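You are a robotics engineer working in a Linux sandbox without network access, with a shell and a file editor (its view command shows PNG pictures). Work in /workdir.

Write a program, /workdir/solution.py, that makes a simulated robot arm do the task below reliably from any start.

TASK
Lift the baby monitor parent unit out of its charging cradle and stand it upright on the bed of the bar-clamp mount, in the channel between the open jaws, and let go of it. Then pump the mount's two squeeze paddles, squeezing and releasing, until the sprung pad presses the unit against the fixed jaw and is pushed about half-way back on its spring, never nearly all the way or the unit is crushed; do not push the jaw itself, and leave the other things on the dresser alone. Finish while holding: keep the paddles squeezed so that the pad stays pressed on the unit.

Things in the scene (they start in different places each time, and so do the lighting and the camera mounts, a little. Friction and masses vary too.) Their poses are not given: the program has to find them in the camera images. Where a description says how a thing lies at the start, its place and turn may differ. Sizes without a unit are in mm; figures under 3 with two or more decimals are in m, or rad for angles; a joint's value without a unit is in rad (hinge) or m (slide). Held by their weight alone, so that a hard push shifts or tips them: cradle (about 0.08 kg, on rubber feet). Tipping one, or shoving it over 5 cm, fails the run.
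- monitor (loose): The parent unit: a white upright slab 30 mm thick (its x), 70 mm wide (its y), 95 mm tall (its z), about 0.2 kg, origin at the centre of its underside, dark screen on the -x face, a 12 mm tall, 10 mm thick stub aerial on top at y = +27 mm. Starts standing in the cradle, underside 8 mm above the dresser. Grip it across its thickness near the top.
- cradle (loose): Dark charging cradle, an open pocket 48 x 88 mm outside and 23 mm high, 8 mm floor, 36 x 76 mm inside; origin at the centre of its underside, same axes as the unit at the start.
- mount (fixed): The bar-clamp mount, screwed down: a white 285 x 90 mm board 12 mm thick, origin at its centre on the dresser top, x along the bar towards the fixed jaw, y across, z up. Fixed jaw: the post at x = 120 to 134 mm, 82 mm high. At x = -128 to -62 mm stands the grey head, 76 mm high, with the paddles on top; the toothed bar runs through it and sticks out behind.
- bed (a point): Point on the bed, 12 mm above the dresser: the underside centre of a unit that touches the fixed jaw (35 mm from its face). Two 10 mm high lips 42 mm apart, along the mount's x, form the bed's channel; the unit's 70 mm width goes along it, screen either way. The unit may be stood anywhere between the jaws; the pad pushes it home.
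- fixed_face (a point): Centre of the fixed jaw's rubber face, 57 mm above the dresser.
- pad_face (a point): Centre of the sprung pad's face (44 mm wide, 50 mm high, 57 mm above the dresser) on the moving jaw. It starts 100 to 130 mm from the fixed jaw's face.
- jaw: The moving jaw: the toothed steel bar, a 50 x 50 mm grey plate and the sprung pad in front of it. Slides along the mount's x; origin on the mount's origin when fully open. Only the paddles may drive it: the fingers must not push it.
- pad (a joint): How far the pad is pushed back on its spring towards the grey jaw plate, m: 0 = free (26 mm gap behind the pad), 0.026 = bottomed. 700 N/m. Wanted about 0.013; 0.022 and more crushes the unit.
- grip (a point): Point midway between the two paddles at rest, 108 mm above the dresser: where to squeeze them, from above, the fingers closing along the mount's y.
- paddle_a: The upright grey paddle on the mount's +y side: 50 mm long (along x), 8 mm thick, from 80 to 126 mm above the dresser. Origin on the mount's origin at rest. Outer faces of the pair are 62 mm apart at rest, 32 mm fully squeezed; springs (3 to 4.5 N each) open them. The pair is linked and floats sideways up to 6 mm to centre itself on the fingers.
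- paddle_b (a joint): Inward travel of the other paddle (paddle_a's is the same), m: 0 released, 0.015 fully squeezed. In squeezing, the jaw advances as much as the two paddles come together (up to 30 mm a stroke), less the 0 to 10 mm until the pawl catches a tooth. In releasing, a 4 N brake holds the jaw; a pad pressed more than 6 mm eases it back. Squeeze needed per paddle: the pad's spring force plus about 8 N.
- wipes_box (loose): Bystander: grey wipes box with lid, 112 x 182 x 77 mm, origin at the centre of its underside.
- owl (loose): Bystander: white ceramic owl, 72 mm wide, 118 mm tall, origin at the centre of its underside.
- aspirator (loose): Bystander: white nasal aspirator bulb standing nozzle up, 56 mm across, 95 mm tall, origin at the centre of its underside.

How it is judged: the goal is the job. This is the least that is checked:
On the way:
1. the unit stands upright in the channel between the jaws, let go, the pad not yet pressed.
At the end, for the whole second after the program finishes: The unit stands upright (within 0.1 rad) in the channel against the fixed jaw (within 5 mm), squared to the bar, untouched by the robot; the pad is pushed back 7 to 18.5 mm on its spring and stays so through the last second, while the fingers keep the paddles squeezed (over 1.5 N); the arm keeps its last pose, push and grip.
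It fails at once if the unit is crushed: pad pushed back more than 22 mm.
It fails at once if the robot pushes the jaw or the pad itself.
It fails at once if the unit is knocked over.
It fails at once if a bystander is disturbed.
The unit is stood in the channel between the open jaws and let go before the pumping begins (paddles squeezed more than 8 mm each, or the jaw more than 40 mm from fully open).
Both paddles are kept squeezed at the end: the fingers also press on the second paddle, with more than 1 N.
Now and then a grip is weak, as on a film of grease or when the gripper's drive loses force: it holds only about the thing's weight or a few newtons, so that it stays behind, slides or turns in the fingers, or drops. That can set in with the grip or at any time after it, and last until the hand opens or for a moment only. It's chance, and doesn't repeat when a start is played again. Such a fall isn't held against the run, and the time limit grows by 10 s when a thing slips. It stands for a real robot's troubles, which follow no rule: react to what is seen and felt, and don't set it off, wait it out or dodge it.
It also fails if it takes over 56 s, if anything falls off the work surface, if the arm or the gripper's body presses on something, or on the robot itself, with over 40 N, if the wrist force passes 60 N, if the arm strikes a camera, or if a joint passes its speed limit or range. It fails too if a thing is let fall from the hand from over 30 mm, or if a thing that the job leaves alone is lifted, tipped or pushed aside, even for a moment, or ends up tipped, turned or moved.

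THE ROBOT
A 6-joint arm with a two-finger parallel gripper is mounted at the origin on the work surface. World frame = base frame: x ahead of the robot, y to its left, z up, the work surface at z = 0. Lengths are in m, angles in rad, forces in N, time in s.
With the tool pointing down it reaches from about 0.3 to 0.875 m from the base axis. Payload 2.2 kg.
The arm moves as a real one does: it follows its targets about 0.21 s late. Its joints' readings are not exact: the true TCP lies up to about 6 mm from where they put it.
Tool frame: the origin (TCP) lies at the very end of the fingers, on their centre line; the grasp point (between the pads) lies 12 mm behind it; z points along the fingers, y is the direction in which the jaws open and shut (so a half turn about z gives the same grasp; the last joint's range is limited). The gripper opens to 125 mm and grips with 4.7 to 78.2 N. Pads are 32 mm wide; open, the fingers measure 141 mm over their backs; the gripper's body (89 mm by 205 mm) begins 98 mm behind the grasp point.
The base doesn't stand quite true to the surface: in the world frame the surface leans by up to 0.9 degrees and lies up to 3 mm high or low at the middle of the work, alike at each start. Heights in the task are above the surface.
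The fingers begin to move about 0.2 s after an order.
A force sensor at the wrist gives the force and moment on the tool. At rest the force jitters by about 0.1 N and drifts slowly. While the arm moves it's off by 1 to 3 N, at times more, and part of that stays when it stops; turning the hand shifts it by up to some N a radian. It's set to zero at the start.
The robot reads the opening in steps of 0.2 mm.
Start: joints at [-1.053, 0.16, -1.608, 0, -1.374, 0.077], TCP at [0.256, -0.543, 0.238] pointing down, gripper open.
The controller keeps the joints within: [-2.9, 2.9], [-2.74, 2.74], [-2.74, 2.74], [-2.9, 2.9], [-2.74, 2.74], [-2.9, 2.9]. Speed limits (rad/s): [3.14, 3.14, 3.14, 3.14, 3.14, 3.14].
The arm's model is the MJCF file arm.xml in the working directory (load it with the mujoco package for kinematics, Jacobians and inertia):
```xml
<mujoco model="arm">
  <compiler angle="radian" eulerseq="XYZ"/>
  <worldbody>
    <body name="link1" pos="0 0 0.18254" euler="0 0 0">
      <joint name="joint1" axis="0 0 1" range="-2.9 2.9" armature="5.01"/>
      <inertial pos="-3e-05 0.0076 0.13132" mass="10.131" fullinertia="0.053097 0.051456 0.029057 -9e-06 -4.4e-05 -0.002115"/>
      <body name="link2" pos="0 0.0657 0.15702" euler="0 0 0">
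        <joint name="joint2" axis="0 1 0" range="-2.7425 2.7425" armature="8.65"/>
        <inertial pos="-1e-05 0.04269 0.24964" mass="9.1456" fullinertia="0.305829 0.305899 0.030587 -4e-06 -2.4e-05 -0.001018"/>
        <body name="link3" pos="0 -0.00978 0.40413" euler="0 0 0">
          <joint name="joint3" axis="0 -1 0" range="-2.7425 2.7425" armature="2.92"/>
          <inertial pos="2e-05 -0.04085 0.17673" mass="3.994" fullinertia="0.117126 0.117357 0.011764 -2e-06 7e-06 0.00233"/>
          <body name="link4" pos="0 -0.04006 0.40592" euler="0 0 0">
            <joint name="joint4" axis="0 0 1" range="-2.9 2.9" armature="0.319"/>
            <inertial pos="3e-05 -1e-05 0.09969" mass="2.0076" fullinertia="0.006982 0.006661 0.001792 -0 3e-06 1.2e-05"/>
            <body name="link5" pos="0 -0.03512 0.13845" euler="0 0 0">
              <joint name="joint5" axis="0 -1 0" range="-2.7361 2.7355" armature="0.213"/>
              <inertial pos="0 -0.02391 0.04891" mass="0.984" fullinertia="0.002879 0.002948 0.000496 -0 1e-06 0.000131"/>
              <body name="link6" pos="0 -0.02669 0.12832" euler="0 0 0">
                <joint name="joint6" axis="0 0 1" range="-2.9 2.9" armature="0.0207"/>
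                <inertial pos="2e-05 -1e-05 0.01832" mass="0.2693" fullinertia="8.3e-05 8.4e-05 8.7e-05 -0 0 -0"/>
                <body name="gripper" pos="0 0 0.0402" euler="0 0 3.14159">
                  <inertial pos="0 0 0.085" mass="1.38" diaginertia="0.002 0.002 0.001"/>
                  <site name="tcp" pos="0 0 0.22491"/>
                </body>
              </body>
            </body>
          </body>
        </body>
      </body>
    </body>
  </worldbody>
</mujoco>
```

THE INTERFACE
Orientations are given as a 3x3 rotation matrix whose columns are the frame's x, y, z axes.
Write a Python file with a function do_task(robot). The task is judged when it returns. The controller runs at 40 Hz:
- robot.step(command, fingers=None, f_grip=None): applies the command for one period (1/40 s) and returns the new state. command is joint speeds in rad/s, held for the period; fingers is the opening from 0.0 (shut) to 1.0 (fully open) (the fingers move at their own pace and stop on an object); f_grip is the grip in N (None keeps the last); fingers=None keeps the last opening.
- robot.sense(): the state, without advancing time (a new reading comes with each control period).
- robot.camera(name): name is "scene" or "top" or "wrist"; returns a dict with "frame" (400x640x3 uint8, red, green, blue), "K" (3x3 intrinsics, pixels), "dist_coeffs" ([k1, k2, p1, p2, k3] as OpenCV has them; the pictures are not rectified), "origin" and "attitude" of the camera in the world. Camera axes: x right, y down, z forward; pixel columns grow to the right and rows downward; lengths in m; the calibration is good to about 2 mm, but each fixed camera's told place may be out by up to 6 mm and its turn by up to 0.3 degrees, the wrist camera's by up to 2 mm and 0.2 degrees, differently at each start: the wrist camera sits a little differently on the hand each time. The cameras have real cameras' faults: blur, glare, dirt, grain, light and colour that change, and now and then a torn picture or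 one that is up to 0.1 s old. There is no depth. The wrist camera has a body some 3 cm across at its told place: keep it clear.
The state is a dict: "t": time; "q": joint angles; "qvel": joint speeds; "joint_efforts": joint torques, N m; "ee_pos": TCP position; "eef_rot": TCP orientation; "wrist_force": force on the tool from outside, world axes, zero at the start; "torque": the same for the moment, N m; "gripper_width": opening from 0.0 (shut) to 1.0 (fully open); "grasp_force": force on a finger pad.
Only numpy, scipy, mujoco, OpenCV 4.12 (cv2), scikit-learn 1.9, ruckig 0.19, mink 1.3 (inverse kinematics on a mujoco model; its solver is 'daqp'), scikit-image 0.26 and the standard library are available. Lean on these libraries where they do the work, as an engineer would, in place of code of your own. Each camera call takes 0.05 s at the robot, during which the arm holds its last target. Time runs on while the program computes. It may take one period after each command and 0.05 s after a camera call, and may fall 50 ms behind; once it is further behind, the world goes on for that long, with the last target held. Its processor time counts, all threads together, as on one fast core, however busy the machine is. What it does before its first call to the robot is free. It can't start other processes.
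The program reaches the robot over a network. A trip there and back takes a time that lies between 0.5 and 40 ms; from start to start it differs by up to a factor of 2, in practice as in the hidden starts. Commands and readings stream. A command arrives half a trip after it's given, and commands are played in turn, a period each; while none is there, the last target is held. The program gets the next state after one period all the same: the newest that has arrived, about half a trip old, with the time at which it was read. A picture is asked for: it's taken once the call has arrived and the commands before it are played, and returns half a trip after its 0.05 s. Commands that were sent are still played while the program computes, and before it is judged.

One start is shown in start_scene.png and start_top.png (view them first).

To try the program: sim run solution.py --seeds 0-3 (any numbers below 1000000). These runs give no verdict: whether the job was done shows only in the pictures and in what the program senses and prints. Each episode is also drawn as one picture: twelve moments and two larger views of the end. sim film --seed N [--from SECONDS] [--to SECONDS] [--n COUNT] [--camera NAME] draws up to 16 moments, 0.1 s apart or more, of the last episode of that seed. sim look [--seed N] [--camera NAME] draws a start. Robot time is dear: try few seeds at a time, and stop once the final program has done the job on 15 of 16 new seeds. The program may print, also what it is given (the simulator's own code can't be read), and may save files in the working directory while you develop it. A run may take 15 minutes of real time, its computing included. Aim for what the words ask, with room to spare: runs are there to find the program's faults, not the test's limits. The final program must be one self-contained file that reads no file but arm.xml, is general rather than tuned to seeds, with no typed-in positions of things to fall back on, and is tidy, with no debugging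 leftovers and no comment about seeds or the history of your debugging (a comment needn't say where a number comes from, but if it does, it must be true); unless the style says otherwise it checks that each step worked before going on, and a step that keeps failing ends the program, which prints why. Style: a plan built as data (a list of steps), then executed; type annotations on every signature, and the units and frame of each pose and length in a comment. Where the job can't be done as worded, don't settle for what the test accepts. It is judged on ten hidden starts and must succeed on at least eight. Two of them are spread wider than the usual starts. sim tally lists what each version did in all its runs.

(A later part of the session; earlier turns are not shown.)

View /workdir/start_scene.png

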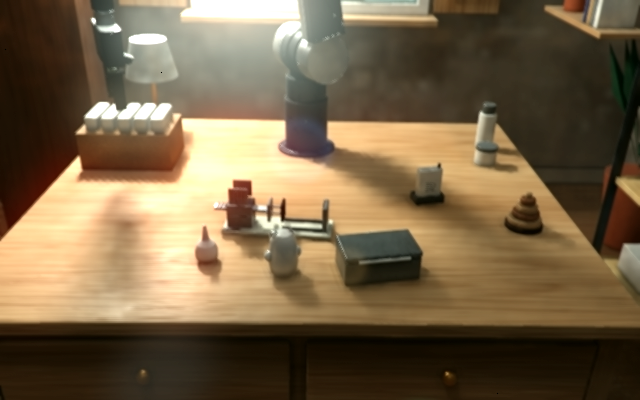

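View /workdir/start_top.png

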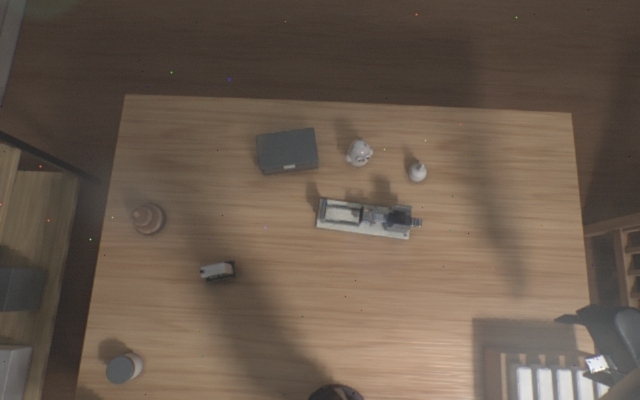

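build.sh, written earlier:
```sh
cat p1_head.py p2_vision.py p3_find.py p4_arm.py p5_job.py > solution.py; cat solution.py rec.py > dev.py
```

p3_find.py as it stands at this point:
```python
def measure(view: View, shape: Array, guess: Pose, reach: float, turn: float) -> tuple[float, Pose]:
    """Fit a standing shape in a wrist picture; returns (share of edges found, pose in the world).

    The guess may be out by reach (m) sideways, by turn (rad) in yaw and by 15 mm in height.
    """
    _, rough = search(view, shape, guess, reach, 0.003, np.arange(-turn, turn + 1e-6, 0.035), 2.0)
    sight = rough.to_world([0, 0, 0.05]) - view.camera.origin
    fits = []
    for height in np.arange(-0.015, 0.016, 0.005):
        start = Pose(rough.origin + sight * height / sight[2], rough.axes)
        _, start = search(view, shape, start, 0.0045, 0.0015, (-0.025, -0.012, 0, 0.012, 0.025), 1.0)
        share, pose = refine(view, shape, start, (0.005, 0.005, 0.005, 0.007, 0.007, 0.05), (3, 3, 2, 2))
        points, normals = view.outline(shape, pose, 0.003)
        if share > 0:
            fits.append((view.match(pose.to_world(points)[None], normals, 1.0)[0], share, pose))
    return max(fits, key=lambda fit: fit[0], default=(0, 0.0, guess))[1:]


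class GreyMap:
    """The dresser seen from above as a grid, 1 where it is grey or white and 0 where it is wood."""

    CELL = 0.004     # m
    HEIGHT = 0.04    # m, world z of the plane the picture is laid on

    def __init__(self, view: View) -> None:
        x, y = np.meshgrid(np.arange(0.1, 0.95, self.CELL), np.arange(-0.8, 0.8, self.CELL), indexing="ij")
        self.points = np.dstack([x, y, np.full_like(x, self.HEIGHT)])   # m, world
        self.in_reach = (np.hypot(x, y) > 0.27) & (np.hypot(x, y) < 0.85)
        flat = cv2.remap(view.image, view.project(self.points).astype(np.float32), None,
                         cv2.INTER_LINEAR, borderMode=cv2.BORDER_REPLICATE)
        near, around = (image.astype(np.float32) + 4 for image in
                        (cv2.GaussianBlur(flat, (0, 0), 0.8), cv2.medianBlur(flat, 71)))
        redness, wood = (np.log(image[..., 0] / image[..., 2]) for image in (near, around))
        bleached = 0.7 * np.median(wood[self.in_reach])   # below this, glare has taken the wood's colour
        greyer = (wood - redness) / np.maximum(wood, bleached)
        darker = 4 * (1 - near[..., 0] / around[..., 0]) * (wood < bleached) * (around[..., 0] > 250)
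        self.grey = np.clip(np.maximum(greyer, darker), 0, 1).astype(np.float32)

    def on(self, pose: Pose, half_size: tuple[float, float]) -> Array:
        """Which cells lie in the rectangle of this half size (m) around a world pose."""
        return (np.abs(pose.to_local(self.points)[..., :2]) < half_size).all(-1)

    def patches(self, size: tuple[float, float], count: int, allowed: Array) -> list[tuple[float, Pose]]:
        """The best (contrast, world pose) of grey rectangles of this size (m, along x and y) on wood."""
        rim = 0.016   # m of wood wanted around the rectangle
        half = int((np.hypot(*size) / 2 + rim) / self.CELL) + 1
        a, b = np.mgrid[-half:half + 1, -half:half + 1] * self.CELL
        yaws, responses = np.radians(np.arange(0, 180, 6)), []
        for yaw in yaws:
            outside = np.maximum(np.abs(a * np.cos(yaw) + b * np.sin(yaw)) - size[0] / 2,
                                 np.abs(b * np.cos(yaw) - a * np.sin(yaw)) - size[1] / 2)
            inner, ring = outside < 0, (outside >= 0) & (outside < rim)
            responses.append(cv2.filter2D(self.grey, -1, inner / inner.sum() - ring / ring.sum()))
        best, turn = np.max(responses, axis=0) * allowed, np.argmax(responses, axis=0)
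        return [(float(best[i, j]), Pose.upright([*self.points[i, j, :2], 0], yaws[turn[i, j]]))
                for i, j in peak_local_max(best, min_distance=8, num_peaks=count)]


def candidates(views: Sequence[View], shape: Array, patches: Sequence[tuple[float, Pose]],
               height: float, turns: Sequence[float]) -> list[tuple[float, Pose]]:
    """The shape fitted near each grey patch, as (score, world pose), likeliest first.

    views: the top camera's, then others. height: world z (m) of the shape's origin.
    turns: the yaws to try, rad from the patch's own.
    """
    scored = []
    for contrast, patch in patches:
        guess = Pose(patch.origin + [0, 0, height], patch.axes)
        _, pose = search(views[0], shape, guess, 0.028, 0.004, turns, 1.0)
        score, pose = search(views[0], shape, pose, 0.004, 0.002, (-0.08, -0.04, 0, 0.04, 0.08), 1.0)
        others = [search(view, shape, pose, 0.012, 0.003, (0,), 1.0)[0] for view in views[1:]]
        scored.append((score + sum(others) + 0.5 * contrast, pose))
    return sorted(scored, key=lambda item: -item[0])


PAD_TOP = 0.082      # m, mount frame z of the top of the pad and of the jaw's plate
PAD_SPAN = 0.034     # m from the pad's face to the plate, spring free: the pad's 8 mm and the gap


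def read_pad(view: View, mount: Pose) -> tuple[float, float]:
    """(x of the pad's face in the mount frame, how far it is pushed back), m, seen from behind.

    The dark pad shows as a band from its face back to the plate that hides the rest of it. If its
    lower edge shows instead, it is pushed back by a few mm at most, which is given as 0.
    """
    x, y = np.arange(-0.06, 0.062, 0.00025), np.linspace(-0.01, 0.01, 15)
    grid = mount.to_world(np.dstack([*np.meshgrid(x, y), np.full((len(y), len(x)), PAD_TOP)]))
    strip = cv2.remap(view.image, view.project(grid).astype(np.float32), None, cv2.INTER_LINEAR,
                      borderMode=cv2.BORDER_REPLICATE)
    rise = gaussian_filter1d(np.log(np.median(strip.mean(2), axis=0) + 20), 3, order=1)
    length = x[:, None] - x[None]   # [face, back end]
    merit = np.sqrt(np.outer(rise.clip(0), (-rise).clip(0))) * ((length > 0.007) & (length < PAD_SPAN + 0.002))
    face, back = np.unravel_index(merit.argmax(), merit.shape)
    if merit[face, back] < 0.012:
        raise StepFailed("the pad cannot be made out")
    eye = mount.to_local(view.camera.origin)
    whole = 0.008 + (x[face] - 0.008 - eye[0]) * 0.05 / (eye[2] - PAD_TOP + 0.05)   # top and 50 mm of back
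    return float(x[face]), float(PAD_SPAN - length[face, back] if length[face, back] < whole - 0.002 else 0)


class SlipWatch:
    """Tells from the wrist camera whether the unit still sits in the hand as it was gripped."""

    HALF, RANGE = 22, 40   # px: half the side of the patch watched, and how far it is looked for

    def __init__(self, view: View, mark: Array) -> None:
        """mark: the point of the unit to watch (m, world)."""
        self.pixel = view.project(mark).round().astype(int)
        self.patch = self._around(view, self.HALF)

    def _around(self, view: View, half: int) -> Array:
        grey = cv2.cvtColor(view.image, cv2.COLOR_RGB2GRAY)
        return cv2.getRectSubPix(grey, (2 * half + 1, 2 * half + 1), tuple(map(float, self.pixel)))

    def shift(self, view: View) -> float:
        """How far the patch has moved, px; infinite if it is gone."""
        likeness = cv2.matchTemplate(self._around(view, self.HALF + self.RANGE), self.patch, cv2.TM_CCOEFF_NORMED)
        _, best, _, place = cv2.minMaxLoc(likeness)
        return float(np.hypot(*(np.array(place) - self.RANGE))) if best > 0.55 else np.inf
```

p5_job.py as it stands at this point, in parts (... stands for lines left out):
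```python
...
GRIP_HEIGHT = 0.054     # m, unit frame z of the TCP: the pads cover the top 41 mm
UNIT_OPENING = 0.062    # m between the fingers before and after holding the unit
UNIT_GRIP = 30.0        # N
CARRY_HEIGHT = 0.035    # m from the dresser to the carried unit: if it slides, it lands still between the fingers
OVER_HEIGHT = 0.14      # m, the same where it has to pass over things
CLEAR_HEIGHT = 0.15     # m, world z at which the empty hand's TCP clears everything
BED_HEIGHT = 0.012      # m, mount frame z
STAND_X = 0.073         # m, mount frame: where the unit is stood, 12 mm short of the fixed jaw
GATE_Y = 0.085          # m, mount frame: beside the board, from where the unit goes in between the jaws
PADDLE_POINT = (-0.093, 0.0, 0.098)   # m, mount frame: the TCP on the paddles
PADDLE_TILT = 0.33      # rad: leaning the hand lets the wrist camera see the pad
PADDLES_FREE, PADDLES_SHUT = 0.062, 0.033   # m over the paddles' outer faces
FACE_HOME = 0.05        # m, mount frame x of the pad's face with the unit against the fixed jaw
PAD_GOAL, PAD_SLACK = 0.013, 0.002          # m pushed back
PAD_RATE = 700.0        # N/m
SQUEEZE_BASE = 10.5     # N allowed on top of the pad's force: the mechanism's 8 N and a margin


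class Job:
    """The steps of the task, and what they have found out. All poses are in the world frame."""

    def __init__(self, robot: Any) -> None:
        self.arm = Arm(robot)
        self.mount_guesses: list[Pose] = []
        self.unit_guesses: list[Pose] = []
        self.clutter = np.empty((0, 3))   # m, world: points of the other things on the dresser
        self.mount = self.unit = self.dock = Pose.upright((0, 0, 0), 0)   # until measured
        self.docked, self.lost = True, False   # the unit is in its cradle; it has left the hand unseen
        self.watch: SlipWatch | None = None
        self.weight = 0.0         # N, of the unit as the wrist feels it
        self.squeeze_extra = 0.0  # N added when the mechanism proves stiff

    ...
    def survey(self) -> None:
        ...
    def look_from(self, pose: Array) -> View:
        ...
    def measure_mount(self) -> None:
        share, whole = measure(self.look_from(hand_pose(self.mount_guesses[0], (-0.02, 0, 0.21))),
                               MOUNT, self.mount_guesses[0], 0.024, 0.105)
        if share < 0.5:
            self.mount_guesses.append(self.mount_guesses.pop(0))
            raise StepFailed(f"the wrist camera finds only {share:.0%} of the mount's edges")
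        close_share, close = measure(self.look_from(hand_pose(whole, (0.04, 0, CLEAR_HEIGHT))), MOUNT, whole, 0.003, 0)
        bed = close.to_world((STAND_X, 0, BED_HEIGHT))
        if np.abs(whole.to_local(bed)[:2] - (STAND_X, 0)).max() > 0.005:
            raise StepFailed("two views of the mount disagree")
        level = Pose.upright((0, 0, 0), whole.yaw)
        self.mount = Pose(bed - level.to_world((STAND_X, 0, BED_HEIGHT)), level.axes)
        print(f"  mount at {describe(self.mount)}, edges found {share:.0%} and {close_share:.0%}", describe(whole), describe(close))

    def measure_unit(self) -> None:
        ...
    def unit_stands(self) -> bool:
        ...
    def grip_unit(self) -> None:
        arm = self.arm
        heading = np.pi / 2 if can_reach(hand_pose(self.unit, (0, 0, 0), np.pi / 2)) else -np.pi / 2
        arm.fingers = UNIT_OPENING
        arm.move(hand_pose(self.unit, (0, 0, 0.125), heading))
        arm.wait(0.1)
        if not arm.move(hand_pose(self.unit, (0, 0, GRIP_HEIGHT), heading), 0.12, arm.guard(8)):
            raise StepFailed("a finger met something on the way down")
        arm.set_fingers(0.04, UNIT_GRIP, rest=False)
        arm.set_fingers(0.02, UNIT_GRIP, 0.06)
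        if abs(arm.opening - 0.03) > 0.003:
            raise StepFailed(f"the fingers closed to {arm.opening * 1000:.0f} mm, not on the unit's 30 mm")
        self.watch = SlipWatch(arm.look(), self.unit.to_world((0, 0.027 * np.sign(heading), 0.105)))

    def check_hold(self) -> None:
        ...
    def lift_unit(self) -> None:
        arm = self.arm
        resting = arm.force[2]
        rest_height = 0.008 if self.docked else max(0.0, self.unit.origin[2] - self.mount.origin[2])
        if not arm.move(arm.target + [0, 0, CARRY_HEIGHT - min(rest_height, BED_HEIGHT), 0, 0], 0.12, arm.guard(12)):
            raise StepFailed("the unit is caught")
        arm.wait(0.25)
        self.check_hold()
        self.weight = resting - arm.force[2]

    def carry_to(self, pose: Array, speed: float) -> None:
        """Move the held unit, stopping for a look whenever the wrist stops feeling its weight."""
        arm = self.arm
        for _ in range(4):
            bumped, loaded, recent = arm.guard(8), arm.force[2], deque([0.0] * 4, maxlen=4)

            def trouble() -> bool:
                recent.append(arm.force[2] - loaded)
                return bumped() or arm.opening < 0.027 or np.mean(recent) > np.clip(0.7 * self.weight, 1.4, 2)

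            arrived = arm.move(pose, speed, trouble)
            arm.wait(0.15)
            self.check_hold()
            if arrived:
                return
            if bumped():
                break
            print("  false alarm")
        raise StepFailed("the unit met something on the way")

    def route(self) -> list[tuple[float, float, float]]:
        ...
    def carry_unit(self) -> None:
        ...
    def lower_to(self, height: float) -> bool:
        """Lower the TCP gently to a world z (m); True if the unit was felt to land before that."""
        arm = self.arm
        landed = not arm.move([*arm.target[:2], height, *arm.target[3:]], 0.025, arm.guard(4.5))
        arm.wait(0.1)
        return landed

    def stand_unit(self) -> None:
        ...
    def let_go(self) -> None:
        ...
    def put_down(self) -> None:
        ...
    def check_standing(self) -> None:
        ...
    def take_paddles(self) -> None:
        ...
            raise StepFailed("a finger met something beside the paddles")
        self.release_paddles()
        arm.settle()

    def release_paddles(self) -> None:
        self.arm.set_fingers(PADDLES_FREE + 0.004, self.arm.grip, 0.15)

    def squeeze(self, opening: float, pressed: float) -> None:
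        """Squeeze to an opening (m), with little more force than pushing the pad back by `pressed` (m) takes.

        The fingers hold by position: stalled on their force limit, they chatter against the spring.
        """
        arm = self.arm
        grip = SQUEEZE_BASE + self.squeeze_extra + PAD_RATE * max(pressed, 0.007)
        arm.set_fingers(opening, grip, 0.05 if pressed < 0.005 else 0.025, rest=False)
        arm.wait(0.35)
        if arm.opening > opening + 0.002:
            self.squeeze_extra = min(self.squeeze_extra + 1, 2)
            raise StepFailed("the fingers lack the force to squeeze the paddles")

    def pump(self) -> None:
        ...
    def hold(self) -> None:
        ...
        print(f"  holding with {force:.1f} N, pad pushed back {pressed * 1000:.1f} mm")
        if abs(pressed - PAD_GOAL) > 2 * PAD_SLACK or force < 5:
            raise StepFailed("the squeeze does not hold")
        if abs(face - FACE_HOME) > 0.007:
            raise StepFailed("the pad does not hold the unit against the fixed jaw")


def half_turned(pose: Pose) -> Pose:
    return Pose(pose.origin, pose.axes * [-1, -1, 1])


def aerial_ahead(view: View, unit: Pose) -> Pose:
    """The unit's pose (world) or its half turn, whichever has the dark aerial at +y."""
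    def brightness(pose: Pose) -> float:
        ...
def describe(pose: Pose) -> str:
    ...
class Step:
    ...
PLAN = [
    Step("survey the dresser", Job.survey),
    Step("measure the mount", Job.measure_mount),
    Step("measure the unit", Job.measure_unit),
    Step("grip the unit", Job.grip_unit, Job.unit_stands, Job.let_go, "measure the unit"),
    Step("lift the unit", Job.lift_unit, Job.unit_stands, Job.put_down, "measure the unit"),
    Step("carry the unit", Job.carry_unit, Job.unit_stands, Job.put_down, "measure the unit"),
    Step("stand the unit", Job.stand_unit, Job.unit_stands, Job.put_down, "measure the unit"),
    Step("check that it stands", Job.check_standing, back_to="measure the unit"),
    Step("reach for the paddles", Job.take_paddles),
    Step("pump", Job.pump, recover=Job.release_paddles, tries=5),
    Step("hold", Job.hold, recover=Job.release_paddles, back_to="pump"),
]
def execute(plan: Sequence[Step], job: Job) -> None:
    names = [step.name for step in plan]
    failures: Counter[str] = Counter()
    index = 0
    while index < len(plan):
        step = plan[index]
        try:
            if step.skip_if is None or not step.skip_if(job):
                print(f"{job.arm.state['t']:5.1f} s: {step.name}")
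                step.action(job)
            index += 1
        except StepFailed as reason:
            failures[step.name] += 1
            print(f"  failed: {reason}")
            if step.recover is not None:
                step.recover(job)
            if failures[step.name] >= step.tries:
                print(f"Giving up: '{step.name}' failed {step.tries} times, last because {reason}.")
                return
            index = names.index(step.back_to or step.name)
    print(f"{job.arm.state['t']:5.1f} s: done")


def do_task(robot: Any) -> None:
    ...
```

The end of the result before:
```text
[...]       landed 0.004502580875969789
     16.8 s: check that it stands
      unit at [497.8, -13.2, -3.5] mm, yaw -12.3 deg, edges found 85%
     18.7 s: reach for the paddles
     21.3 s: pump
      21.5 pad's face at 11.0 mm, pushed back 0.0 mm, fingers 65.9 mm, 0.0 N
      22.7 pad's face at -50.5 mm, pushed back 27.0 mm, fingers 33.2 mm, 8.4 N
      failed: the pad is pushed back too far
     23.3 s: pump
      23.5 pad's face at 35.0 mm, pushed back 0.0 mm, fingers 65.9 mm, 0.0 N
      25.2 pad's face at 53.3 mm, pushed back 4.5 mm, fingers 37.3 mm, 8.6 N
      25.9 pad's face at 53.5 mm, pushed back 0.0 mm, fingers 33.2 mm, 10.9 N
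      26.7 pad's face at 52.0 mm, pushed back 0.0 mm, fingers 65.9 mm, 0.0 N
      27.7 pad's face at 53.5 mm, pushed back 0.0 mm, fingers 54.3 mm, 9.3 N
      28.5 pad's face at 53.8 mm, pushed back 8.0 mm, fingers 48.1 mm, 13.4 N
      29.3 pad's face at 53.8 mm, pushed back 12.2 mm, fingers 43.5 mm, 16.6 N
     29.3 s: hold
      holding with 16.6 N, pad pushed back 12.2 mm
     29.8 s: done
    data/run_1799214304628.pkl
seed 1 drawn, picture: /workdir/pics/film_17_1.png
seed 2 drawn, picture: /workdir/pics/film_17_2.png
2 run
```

```bash
cd /workdir; python show.py data/run_1799214305117.pkl 8; cp m.png m3.png; python show.py data/run_1799214304628.pkl 8
```

View /workdir/m.png

View /workdir/m2.png

View /workdir/m3.png

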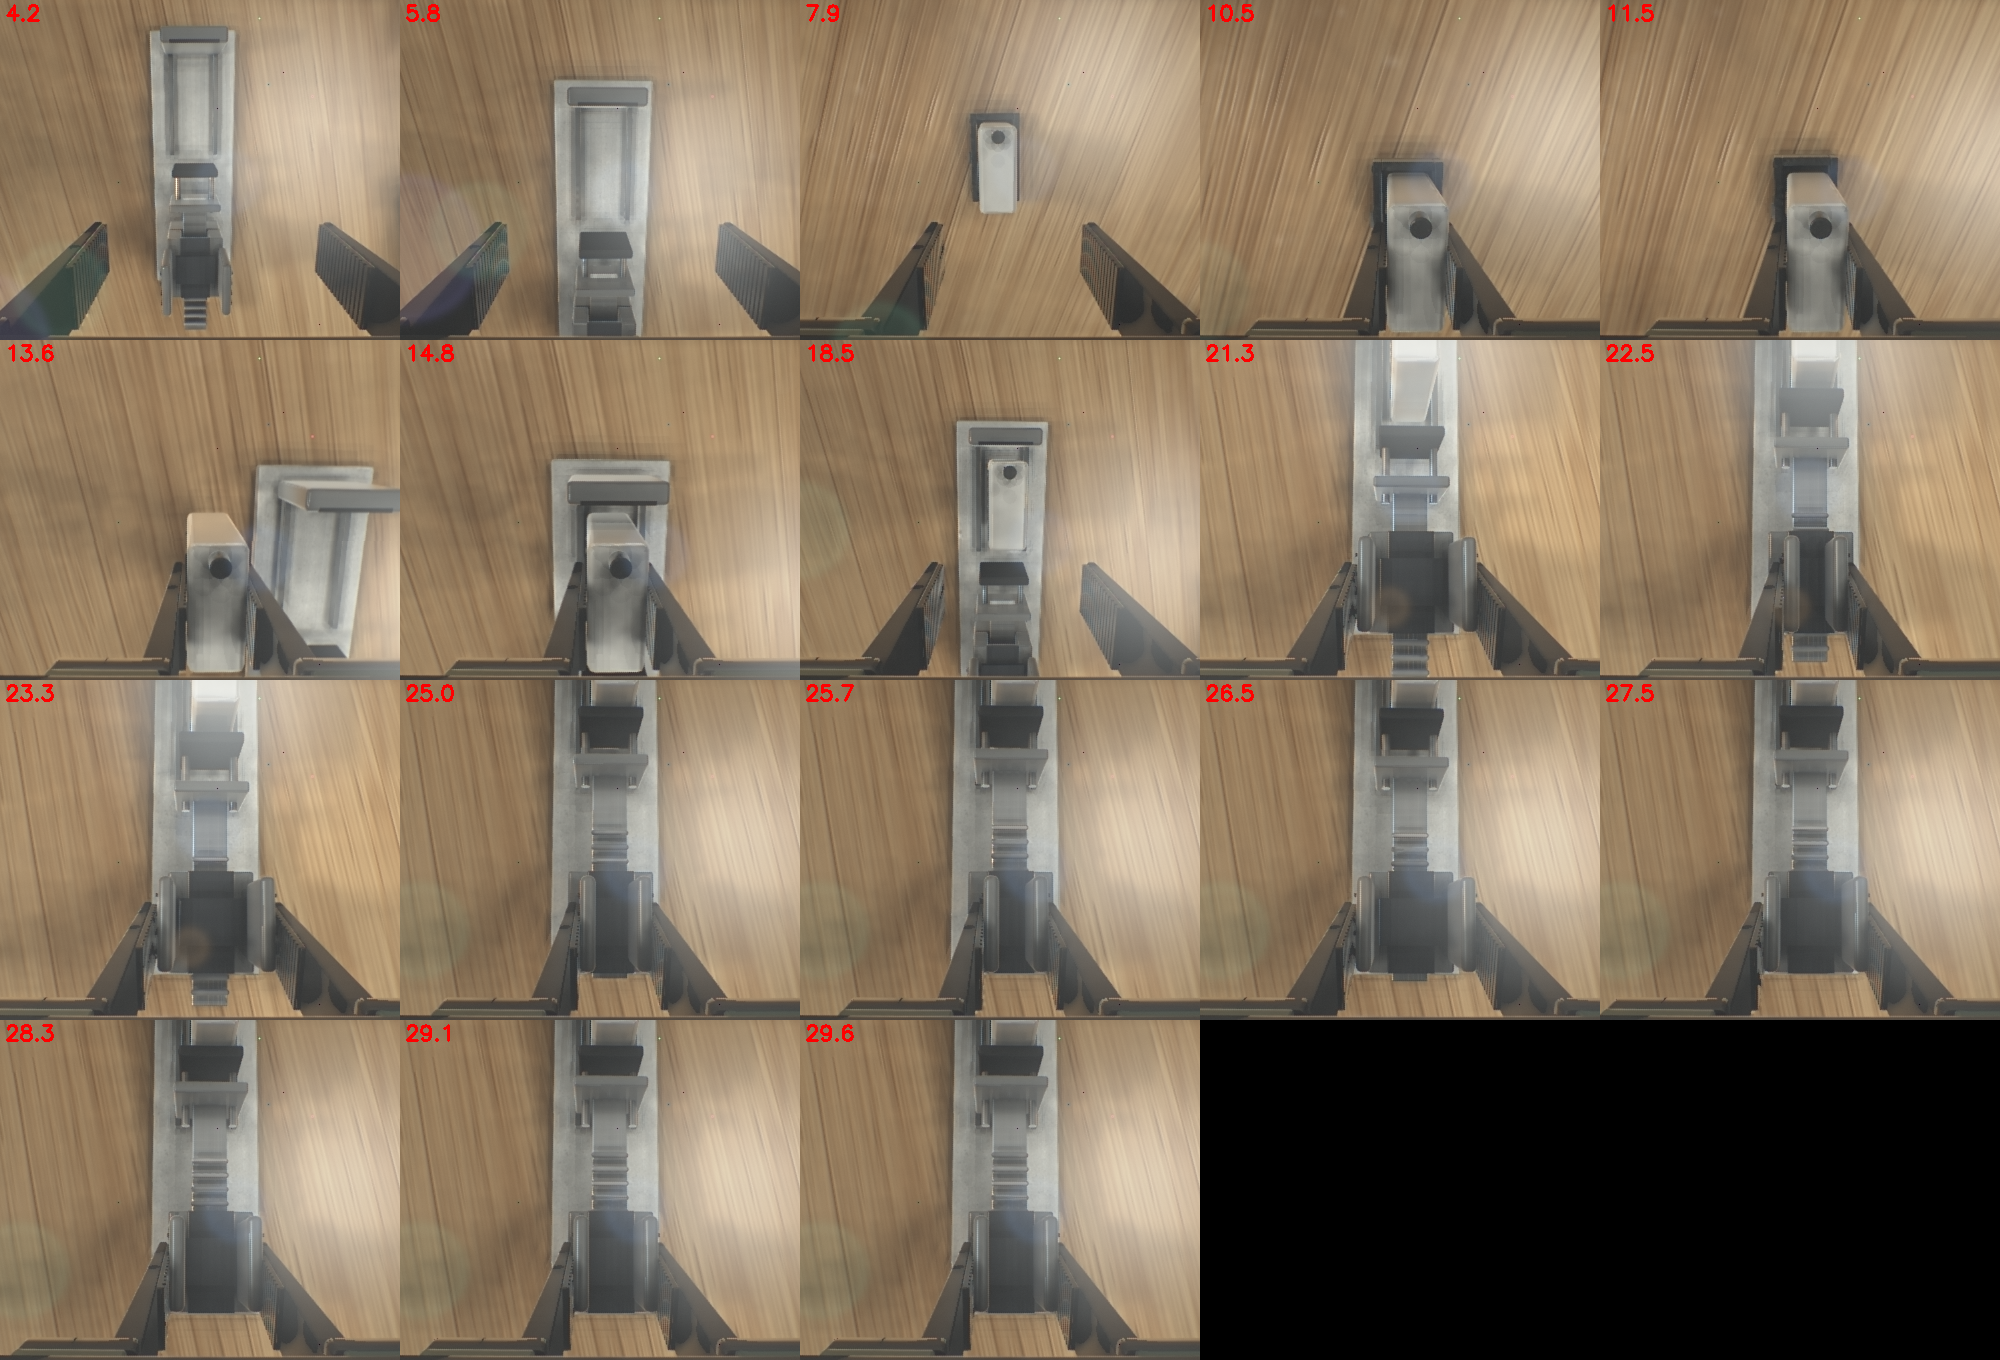

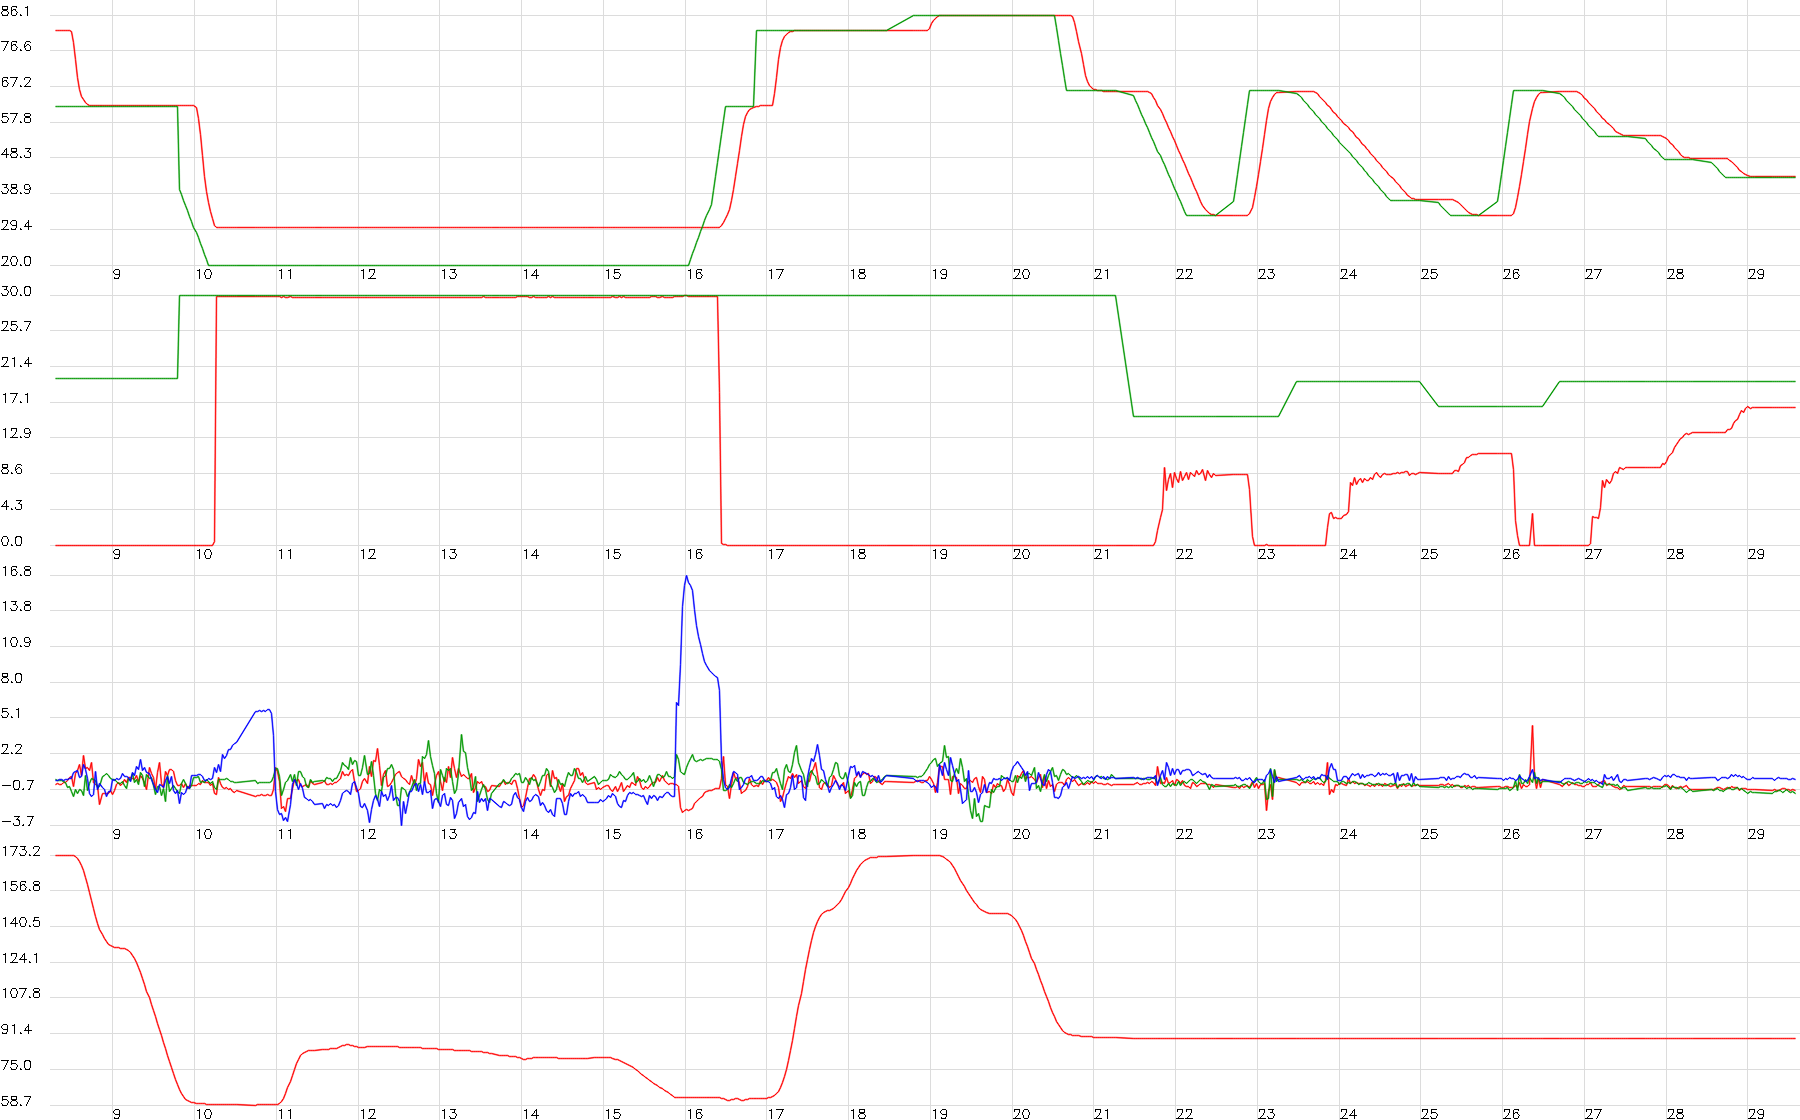

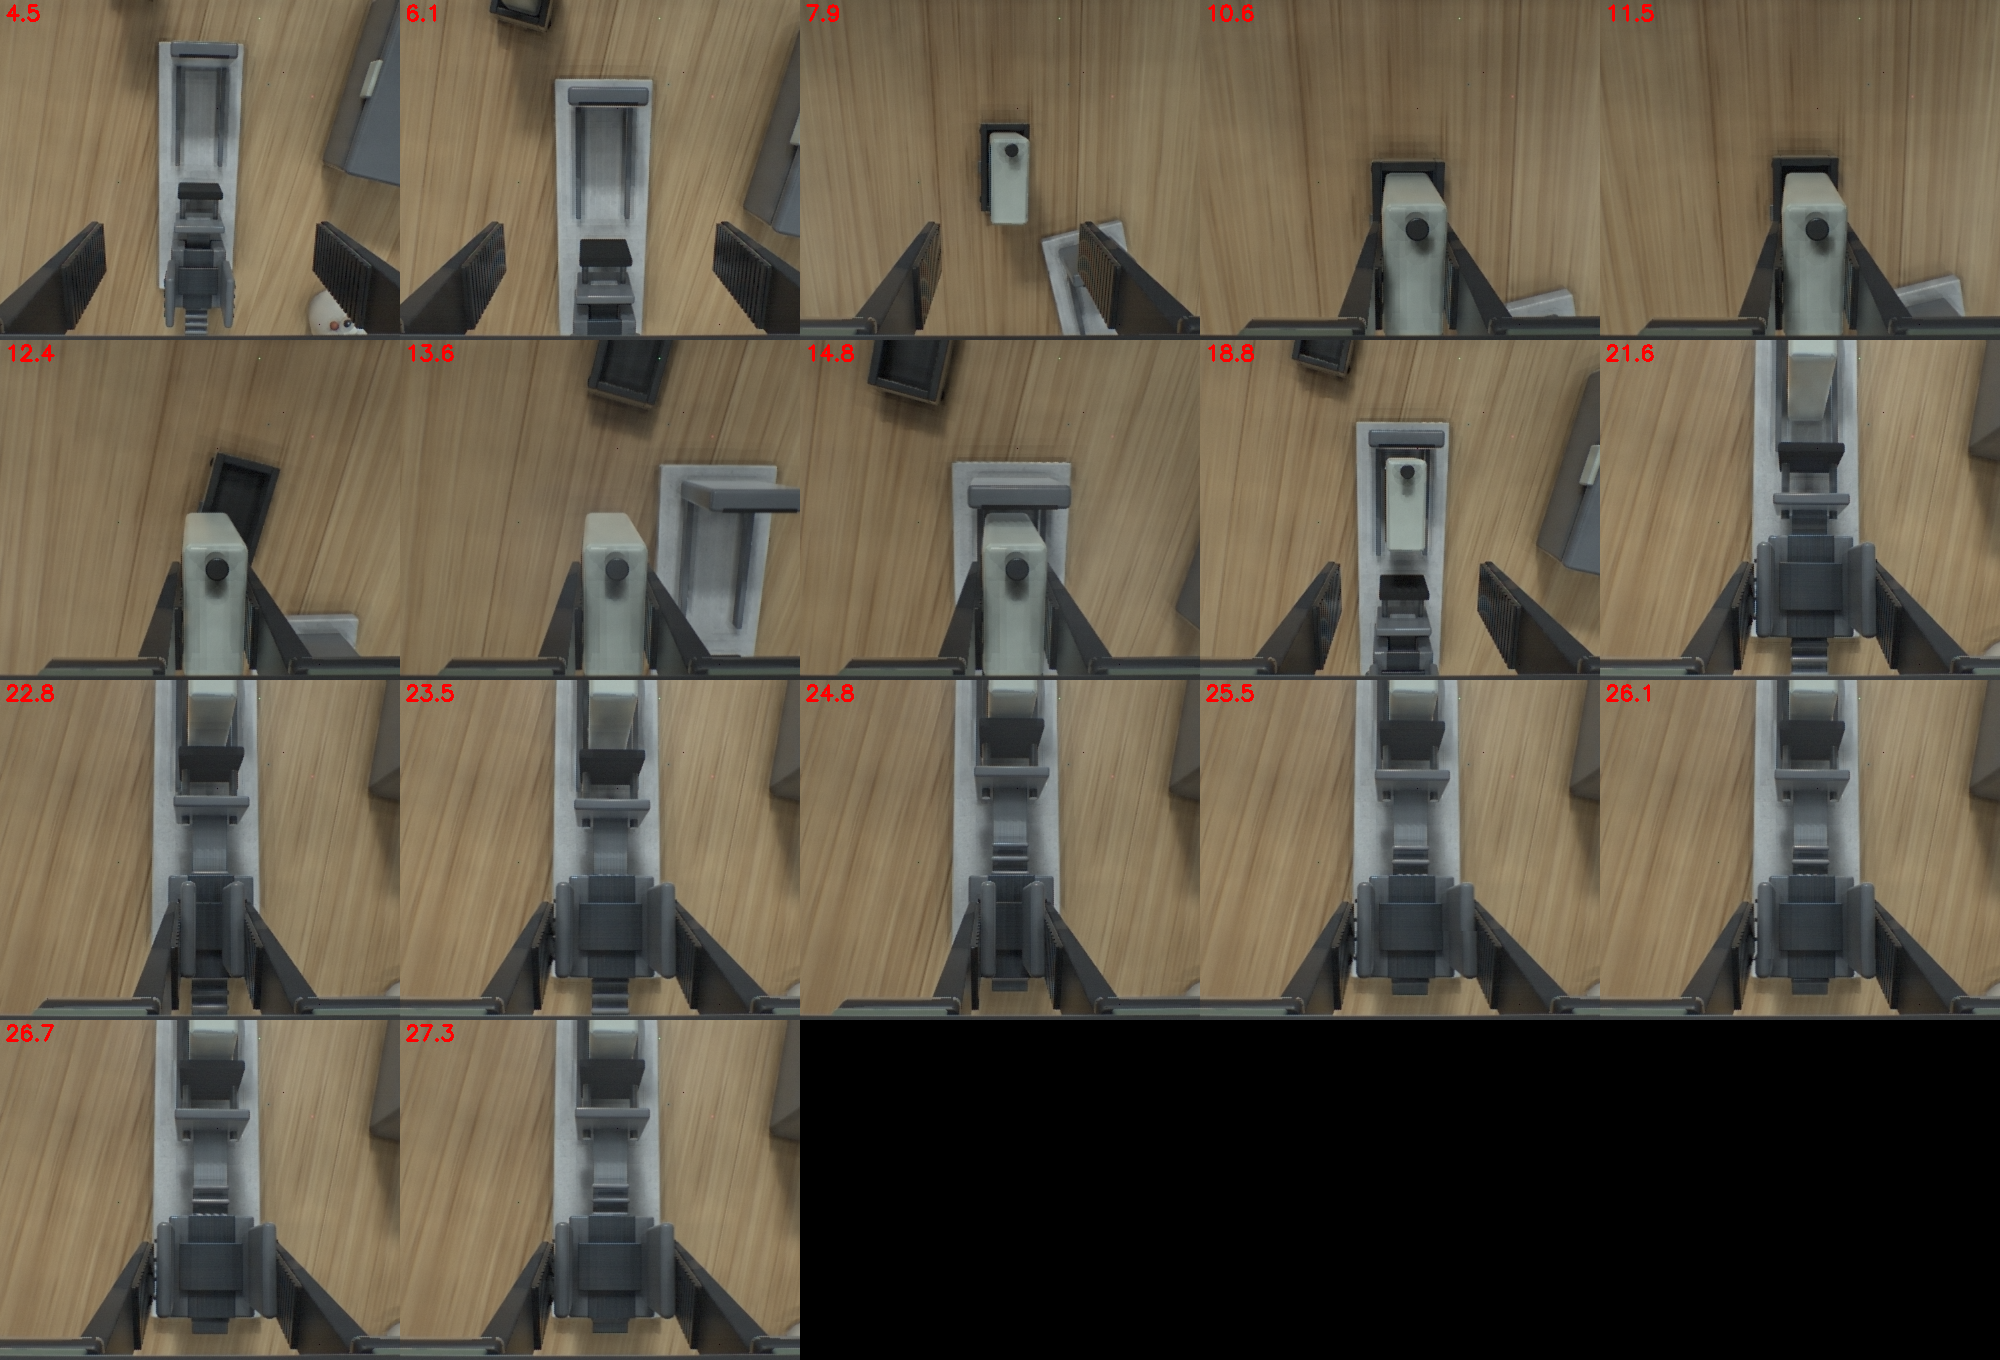

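```bash
cd /workdir; python - <<'E'
s=open('p3_find.py').read()
old=s[s.index("def read_pad"):s.index("class SlipWatch")]
s=s.replace(old,'''def read_pad(view: View, mount: Pose) -> tuple[float, float]:
    """(x of the pressed pad's face in the mount frame, how far it is pushed back), m.

    From behind, the dark pad shows as a band from its face back to the plate that hides the rest.
    """
    x, y = np.arange(0.0, 0.064, 0.00025), np.linspace(-0.01, 0.01, 15)
    grid = mount.to_world(np.dstack([*np.meshgrid(x, y), np.full((len(y), len(x)), PAD_TOP)]))
    strip = cv2.remap(view.image, view.project(grid).astype(np.float32), None, cv2.INTER_LINEAR,
                      borderMode=cv2.BORDER_REPLICATE)
    rise = gaussian_filter1d(np.log(np.median(strip.mean(2), axis=0) + 20), 3, order=1)
    length = x[:, None] - x[None]   # [face, back end]
    merit = np.outer(rise.clip(0), (-rise).clip(0)) * ((length > 0.01) & (length < PAD_SPAN + 0.002))
    face, back = np.unravel_index(merit.argmax(), merit.shape)
    return float(x[face]), float(PAD_SPAN - length[face, back])


''')
open('p3_find.py','w').write(s)

s=open('p5_job.py').read()
old=s[s.index("    def squeeze(self"):s.index("def half_turned")]
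s=s.replace(old,'''    def pad_felt(self) -> float:
        """How far the pad is pushed back (m), from the force on the fingers in a squeeze."""
        return max(0.0, self.arm.state["grasp_force"] - self.idle_force) / PAD_RATE

    def squeeze(self) -> None:
        """One stroke, until the paddles are shut or the pad is felt to be pushed back enough.

        The jaw travels no further than the fingers, so they are never sent further than the pad
        still has to go. They hold by position: stalled on their force limit, they would chatter.
        """
        arm = self.arm
        arm.grip = self.idle_force + PAD_RATE * PAD_GOAL + GRIP_MARGIN
        felt, openings = deque([0.0], maxlen=3), [arm.opening]
        for _ in range(round(4.0 / PERIOD)):
            goal = max(arm.opening - (PAD_GOAL - max(felt)), PADDLES_SHUT)
            arm.fingers = float(np.clip(goal, arm.fingers - 0.04 * PERIOD, arm.fingers))
            arm.wait(PERIOD)
            felt.append(self.pad_felt())
            openings.append(arm.opening)
            if arm.opening > min(openings) + 0.002:
                raise StepFailed("the paddles pushed the fingers open")
            if len(openings) > 20 and openings[-12] - arm.opening < 0.0005:
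                break
        if arm.opening > arm.fingers + 0.002:
            raise StepFailed("the fingers lack the force to squeeze the paddles")

    def pump(self) -> None:
        arm = self.arm
        for _ in range(7):
            self.squeeze()
            force = arm.state["grasp_force"]
            print(f"  {arm.state['t']:.1f} squeezed to {arm.opening * 1000:.1f} mm with {force:.1f} N")
            if self.strokes == 0 and abs(force - self.idle_force) < 2:   # the first stroke cannot press the pad
                self.idle_force = force
            self.strokes += 1
            if self.pad_felt() > PAD_GOAL - PAD_SLACK:
                return
            self.release_paddles()
        raise StepFailed("pumping does not press the pad")

    def hold(self) -> None:
        face, seen = read_pad(self.arm.look(), self.mount)
        felt = self.pad_felt()
        print(f"  pad pushed back {felt * 1000:.1f} mm by feel, {seen * 1000:.1f} mm by sight, face {face*1000:.1f}")
        if max(abs(felt - PAD_GOAL), abs(seen - PAD_GOAL)) > 2 * PAD_SLACK:
            raise StepFailed("the pad is not held half-way back")
        if abs(face - FACE_HOME) > 0.008:
            raise StepFailed("the pad does not hold the unit against the fixed jaw")


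''')
s=s.replace("SQUEEZE_BASE = 10.5     # N allowed on top of the pad's force: the mechanism's 8 N and a margin","GRIP_MARGIN = 2.5       # N of grip allowed beyond what the wanted squeeze takes: too little to crush")
s=s.replace("        self.squeeze_extra = 0.0  # N added when the mechanism proves stiff\n","        self.idle_force = 8.0     # N to squeeze the paddles with the pad free\n        self.strokes = 0\n        self.unloaded = 0.0       # N, world z of the wrist force with the hand empty\n")
s=s.replace("        resting = arm.force[2]\n","").replace("self.weight = resting - arm","self.weight = self.unloaded - arm")
s=s.replace("        arm.set_fingers(0.04, UNIT_GRIP, rest=False)\n","        arm.wait(0.15)\n        self.unloaded = arm.force[2]\n        arm.set_fingers(0.04, UNIT_GRIP, rest=False)\n")
s=s.replace("        level = Pose","        bed[2] = (bed[2] + whole.to_world((STAND_X, 0, BED_HEIGHT))[2]) / 2   # either view is out by some mm\n        level = Pose")
s=s.replace("height, *arm.target[3:]], 0.025,","height, *arm.target[3:]], 0.02,")
s=s.replace('''            if step.recover is not None:
                step.recover(job)
            if failures[step.name] >= step.tries:
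                print(f"Giving up: '{step.name}' failed {step.tries} times, last because {reason}.")
                return
''','''            if failures[step.name] >= step.tries:
                print(f"Giving up: '{step.name}' failed {step.tries} times, last because {reason}.")
                return
            if step.recover is not None:
                step.recover(job)
''')
open('p5_job.py','w').write(s)
E
sh build.sh; sim run dev.py --seeds 3-6
```

```text
seed 3: ran (34.92 s, 1.68 s of it while the program computed)
  peaks (forces smoothed over 0.04 s; joint_speed as a share of its limit): {'wrist_N': 11.55, 'joint_speed': 0.47}
  printed:
      0.0 s: survey the dresser
      1.6 s: measure the mount
      mount at [514.7, -140.7, -7.3] mm, yaw 94.3 deg, edges found 53% and 57% [512.9, -142.4, 0.8] mm, yaw 94.3 deg [515.6, -140.6, -15.4] mm, yaw 95.1 deg
      6.2 s: measure the unit
      unit at [537.5, 359.7, 3.5] mm, yaw -24.4 deg, edges found 82%
      8.5 s: grip the unit
     11.2 s: lift the unit
     12.1 s: carry the unit
      route [[0.2, 0.085, 0.035], [0.073, 0.085, 0.035], [0.073, 0.0, 0.035]] weight 1.6054369520101544
      false alarm
     17.2 s: stand the unit
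      landed 0.0028361794173704102
     19.5 s: check that it stands
      unit at [510.0, -67.4, 18.6] mm, yaw 4.4 deg, edges found 88%
     21.3 s: reach for the paddles
     23.9 s: pump
      25.3 squeezed to 33.2 mm with 8.5 N
      27.2 squeezed to 33.2 mm with 8.9 N
      29.3 squeezed to 33.9 mm with 17.2 N
     29.3 s: hold
      pad pushed back 12.5 mm by feel, 20.5 mm by sight, face 44.8
      failed: the pad is not held half-way back
     30.1 s: pump
      31.4 squeezed to 42.8 mm with 17.4 N
     31.4 s: hold
      pad pushed back 12.8 mm by feel, 21.5 mm by sight, face 44.8
      failed: the pad is not held half-way back
     32.1 s: pump
      33.3 squeezed to 43.0 mm with 17.2 N
     33.3 s: hold
      pad pushed back 12.6 mm by feel, 21.0 mm by sight, face 44.8
      failed: the pad is not held half-way back
    Giving up: 'hold' failed 3 times, last because the pad is not held half-way back.
    data/run_1799214422696.pkl
seed 4: ran (28.71 s, 1.7 s of it while the program computed)
  peaks (forces smoothed over 0.04 s; joint_speed as a share of its limit): {'wrist_N': 15.62, 'joint_speed': 0.4}
  printed:
      0.0 s: survey the dresser
      1.7 s: measure the mount
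      mount at [504.8, -69.0, -7.4] mm, yaw 78.3 deg, edges found 77% and 81% [504.2, -69.6, -7.2] mm, yaw 78.3 deg [504.2, -68.8, -7.8] mm, yaw 77.9 deg
      6.0 s: measure the unit
      unit at [554.1, 202.3, -4.3] mm, yaw 15.9 deg, edges found 93%
      7.9 s: grip the unit
     10.7 s: lift the unit
     11.5 s: carry the unit
      route [[0.2, 0.085, 0.035], [0.073, 0.085, 0.035], [0.073, 0.0, 0.035]] weight 3.1134885997963444
     14.9 s: stand the unit
      landed -0.004748441034385736
     17.6 s: check that it stands
      unit at [522.3, 3.5, 9.6] mm, yaw -11.5 deg, edges found 92%
     19.4 s: reach for the paddles
     22.1 s: pump
      23.4 squeezed to 33.2 mm with 8.4 N
      25.4 squeezed to 33.2 mm with 11.0 N
      27.1 squeezed to 42.6 mm with 17.2 N
     27.1 s: hold
      pad pushed back 12.6 mm by feel, 13.8 mm by sight, face 52.5
     27.4 s: done
    data/run_1799214417029.pkl
seed 5: ran (31.53 s, 1.7 s of it while the program computed)
  peaks (forces smoothed over 0.04 s; joint_speed as a share of its limit): {'wrist_N': 11.12, 'joint_speed': 0.4}
  printed:
      0.0 s: survey the dresser
      1.6 s: measure the mount
      mount at [493.3, -62.7, -8.2] mm, yaw 84.2 deg, edges found 70% and 81% [492.6, -65.7, -6.0] mm, yaw 84.2 deg [492.7, -62.6, -10.3] mm, yaw 83.8 deg
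      6.0 s: measure the unit
      unit at [371.8, 251.0, -2.4] mm, yaw 26.4 deg, edges found 79%
      7.9 s: grip the unit
     10.7 s: lift the unit
     11.5 s: carry the unit
      route [[0.073, 0.085, 0.035], [0.073, 0.0, 0.035]] weight 2.8210381207828674
      false alarm
      false alarm
     15.8 s: stand the unit
      landed -0.0037908689113414495
     18.4 s: check that it stands
      unit at [502.7, 9.1, -4.2] mm, yaw -6.3 deg, edges found 88%
     20.2 s: reach for the paddles
     22.8 s: pump
      24.2 squeezed to 33.2 mm with 8.4 N
      26.2 squeezed to 33.2 mm with 8.4 N
      28.1 squeezed to 33.2 mm with 11.0 N
      30.0 squeezed to 42.4 mm with 17.3 N
     30.0 s: hold
      pad pushed back 12.7 mm by feel, 13.7 mm by sight, face 51.3
     30.2 s: done
    data/run_1799214420350.pkl
seed 6: ran (26.63 s, 1.69 s of it while the program computed)
  peaks (forces smoothed over 0.04 s; joint_speed as a share of its limit): {'wrist_N': 15.35, 'joint_speed': 0.37}
  printed:
      0.0 s: survey the dresser
      1.7 s: measure the mount
      mount at [524.0, -70.8, -5.8] mm, yaw 87.0 deg, edges found 80% and 92% [523.4, -71.0, -3.0] mm, yaw 87.0 deg [523.1, -70.7, -9.2] mm, yaw 86.4 deg
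      6.2 s: measure the unit
      unit at [476.9, 249.0, -0.7] mm, yaw -0.2 deg, edges found 73%
      8.1 s: grip the unit
     10.9 s: lift the unit
     11.7 s: carry the unit
      route [[0.073, 0.085, 0.035], [0.073, 0.0, 0.035]] weight 2.690568547050604
     14.7 s: stand the unit
      landed -0.003712696121537268
     17.2 s: check that it stands
      unit at [529.9, -2.3, -4.8] mm, yaw -3.6 deg, edges found 79%
     19.1 s: reach for the paddles
     21.7 s: pump
      23.1 squeezed to 33.2 mm with 9.0 N
      25.0 squeezed to 33.4 mm with 17.1 N
     25.0 s: hold
      pad pushed back 11.5 mm by feel, 12.5 mm by sight, face 52.0
     25.2 s: done
    data/run_1799214415812.pkl
seed 3 drawn, picture: /workdir/pics/film_21_3.png
seed 4 drawn, picture: /workdir/pics/film_21_4.png
seed 5 drawn, picture: /workdir/pics/film_21_5.png
seed 6 drawn, picture: /workdir/pics/film_21_6.png
4 run
```

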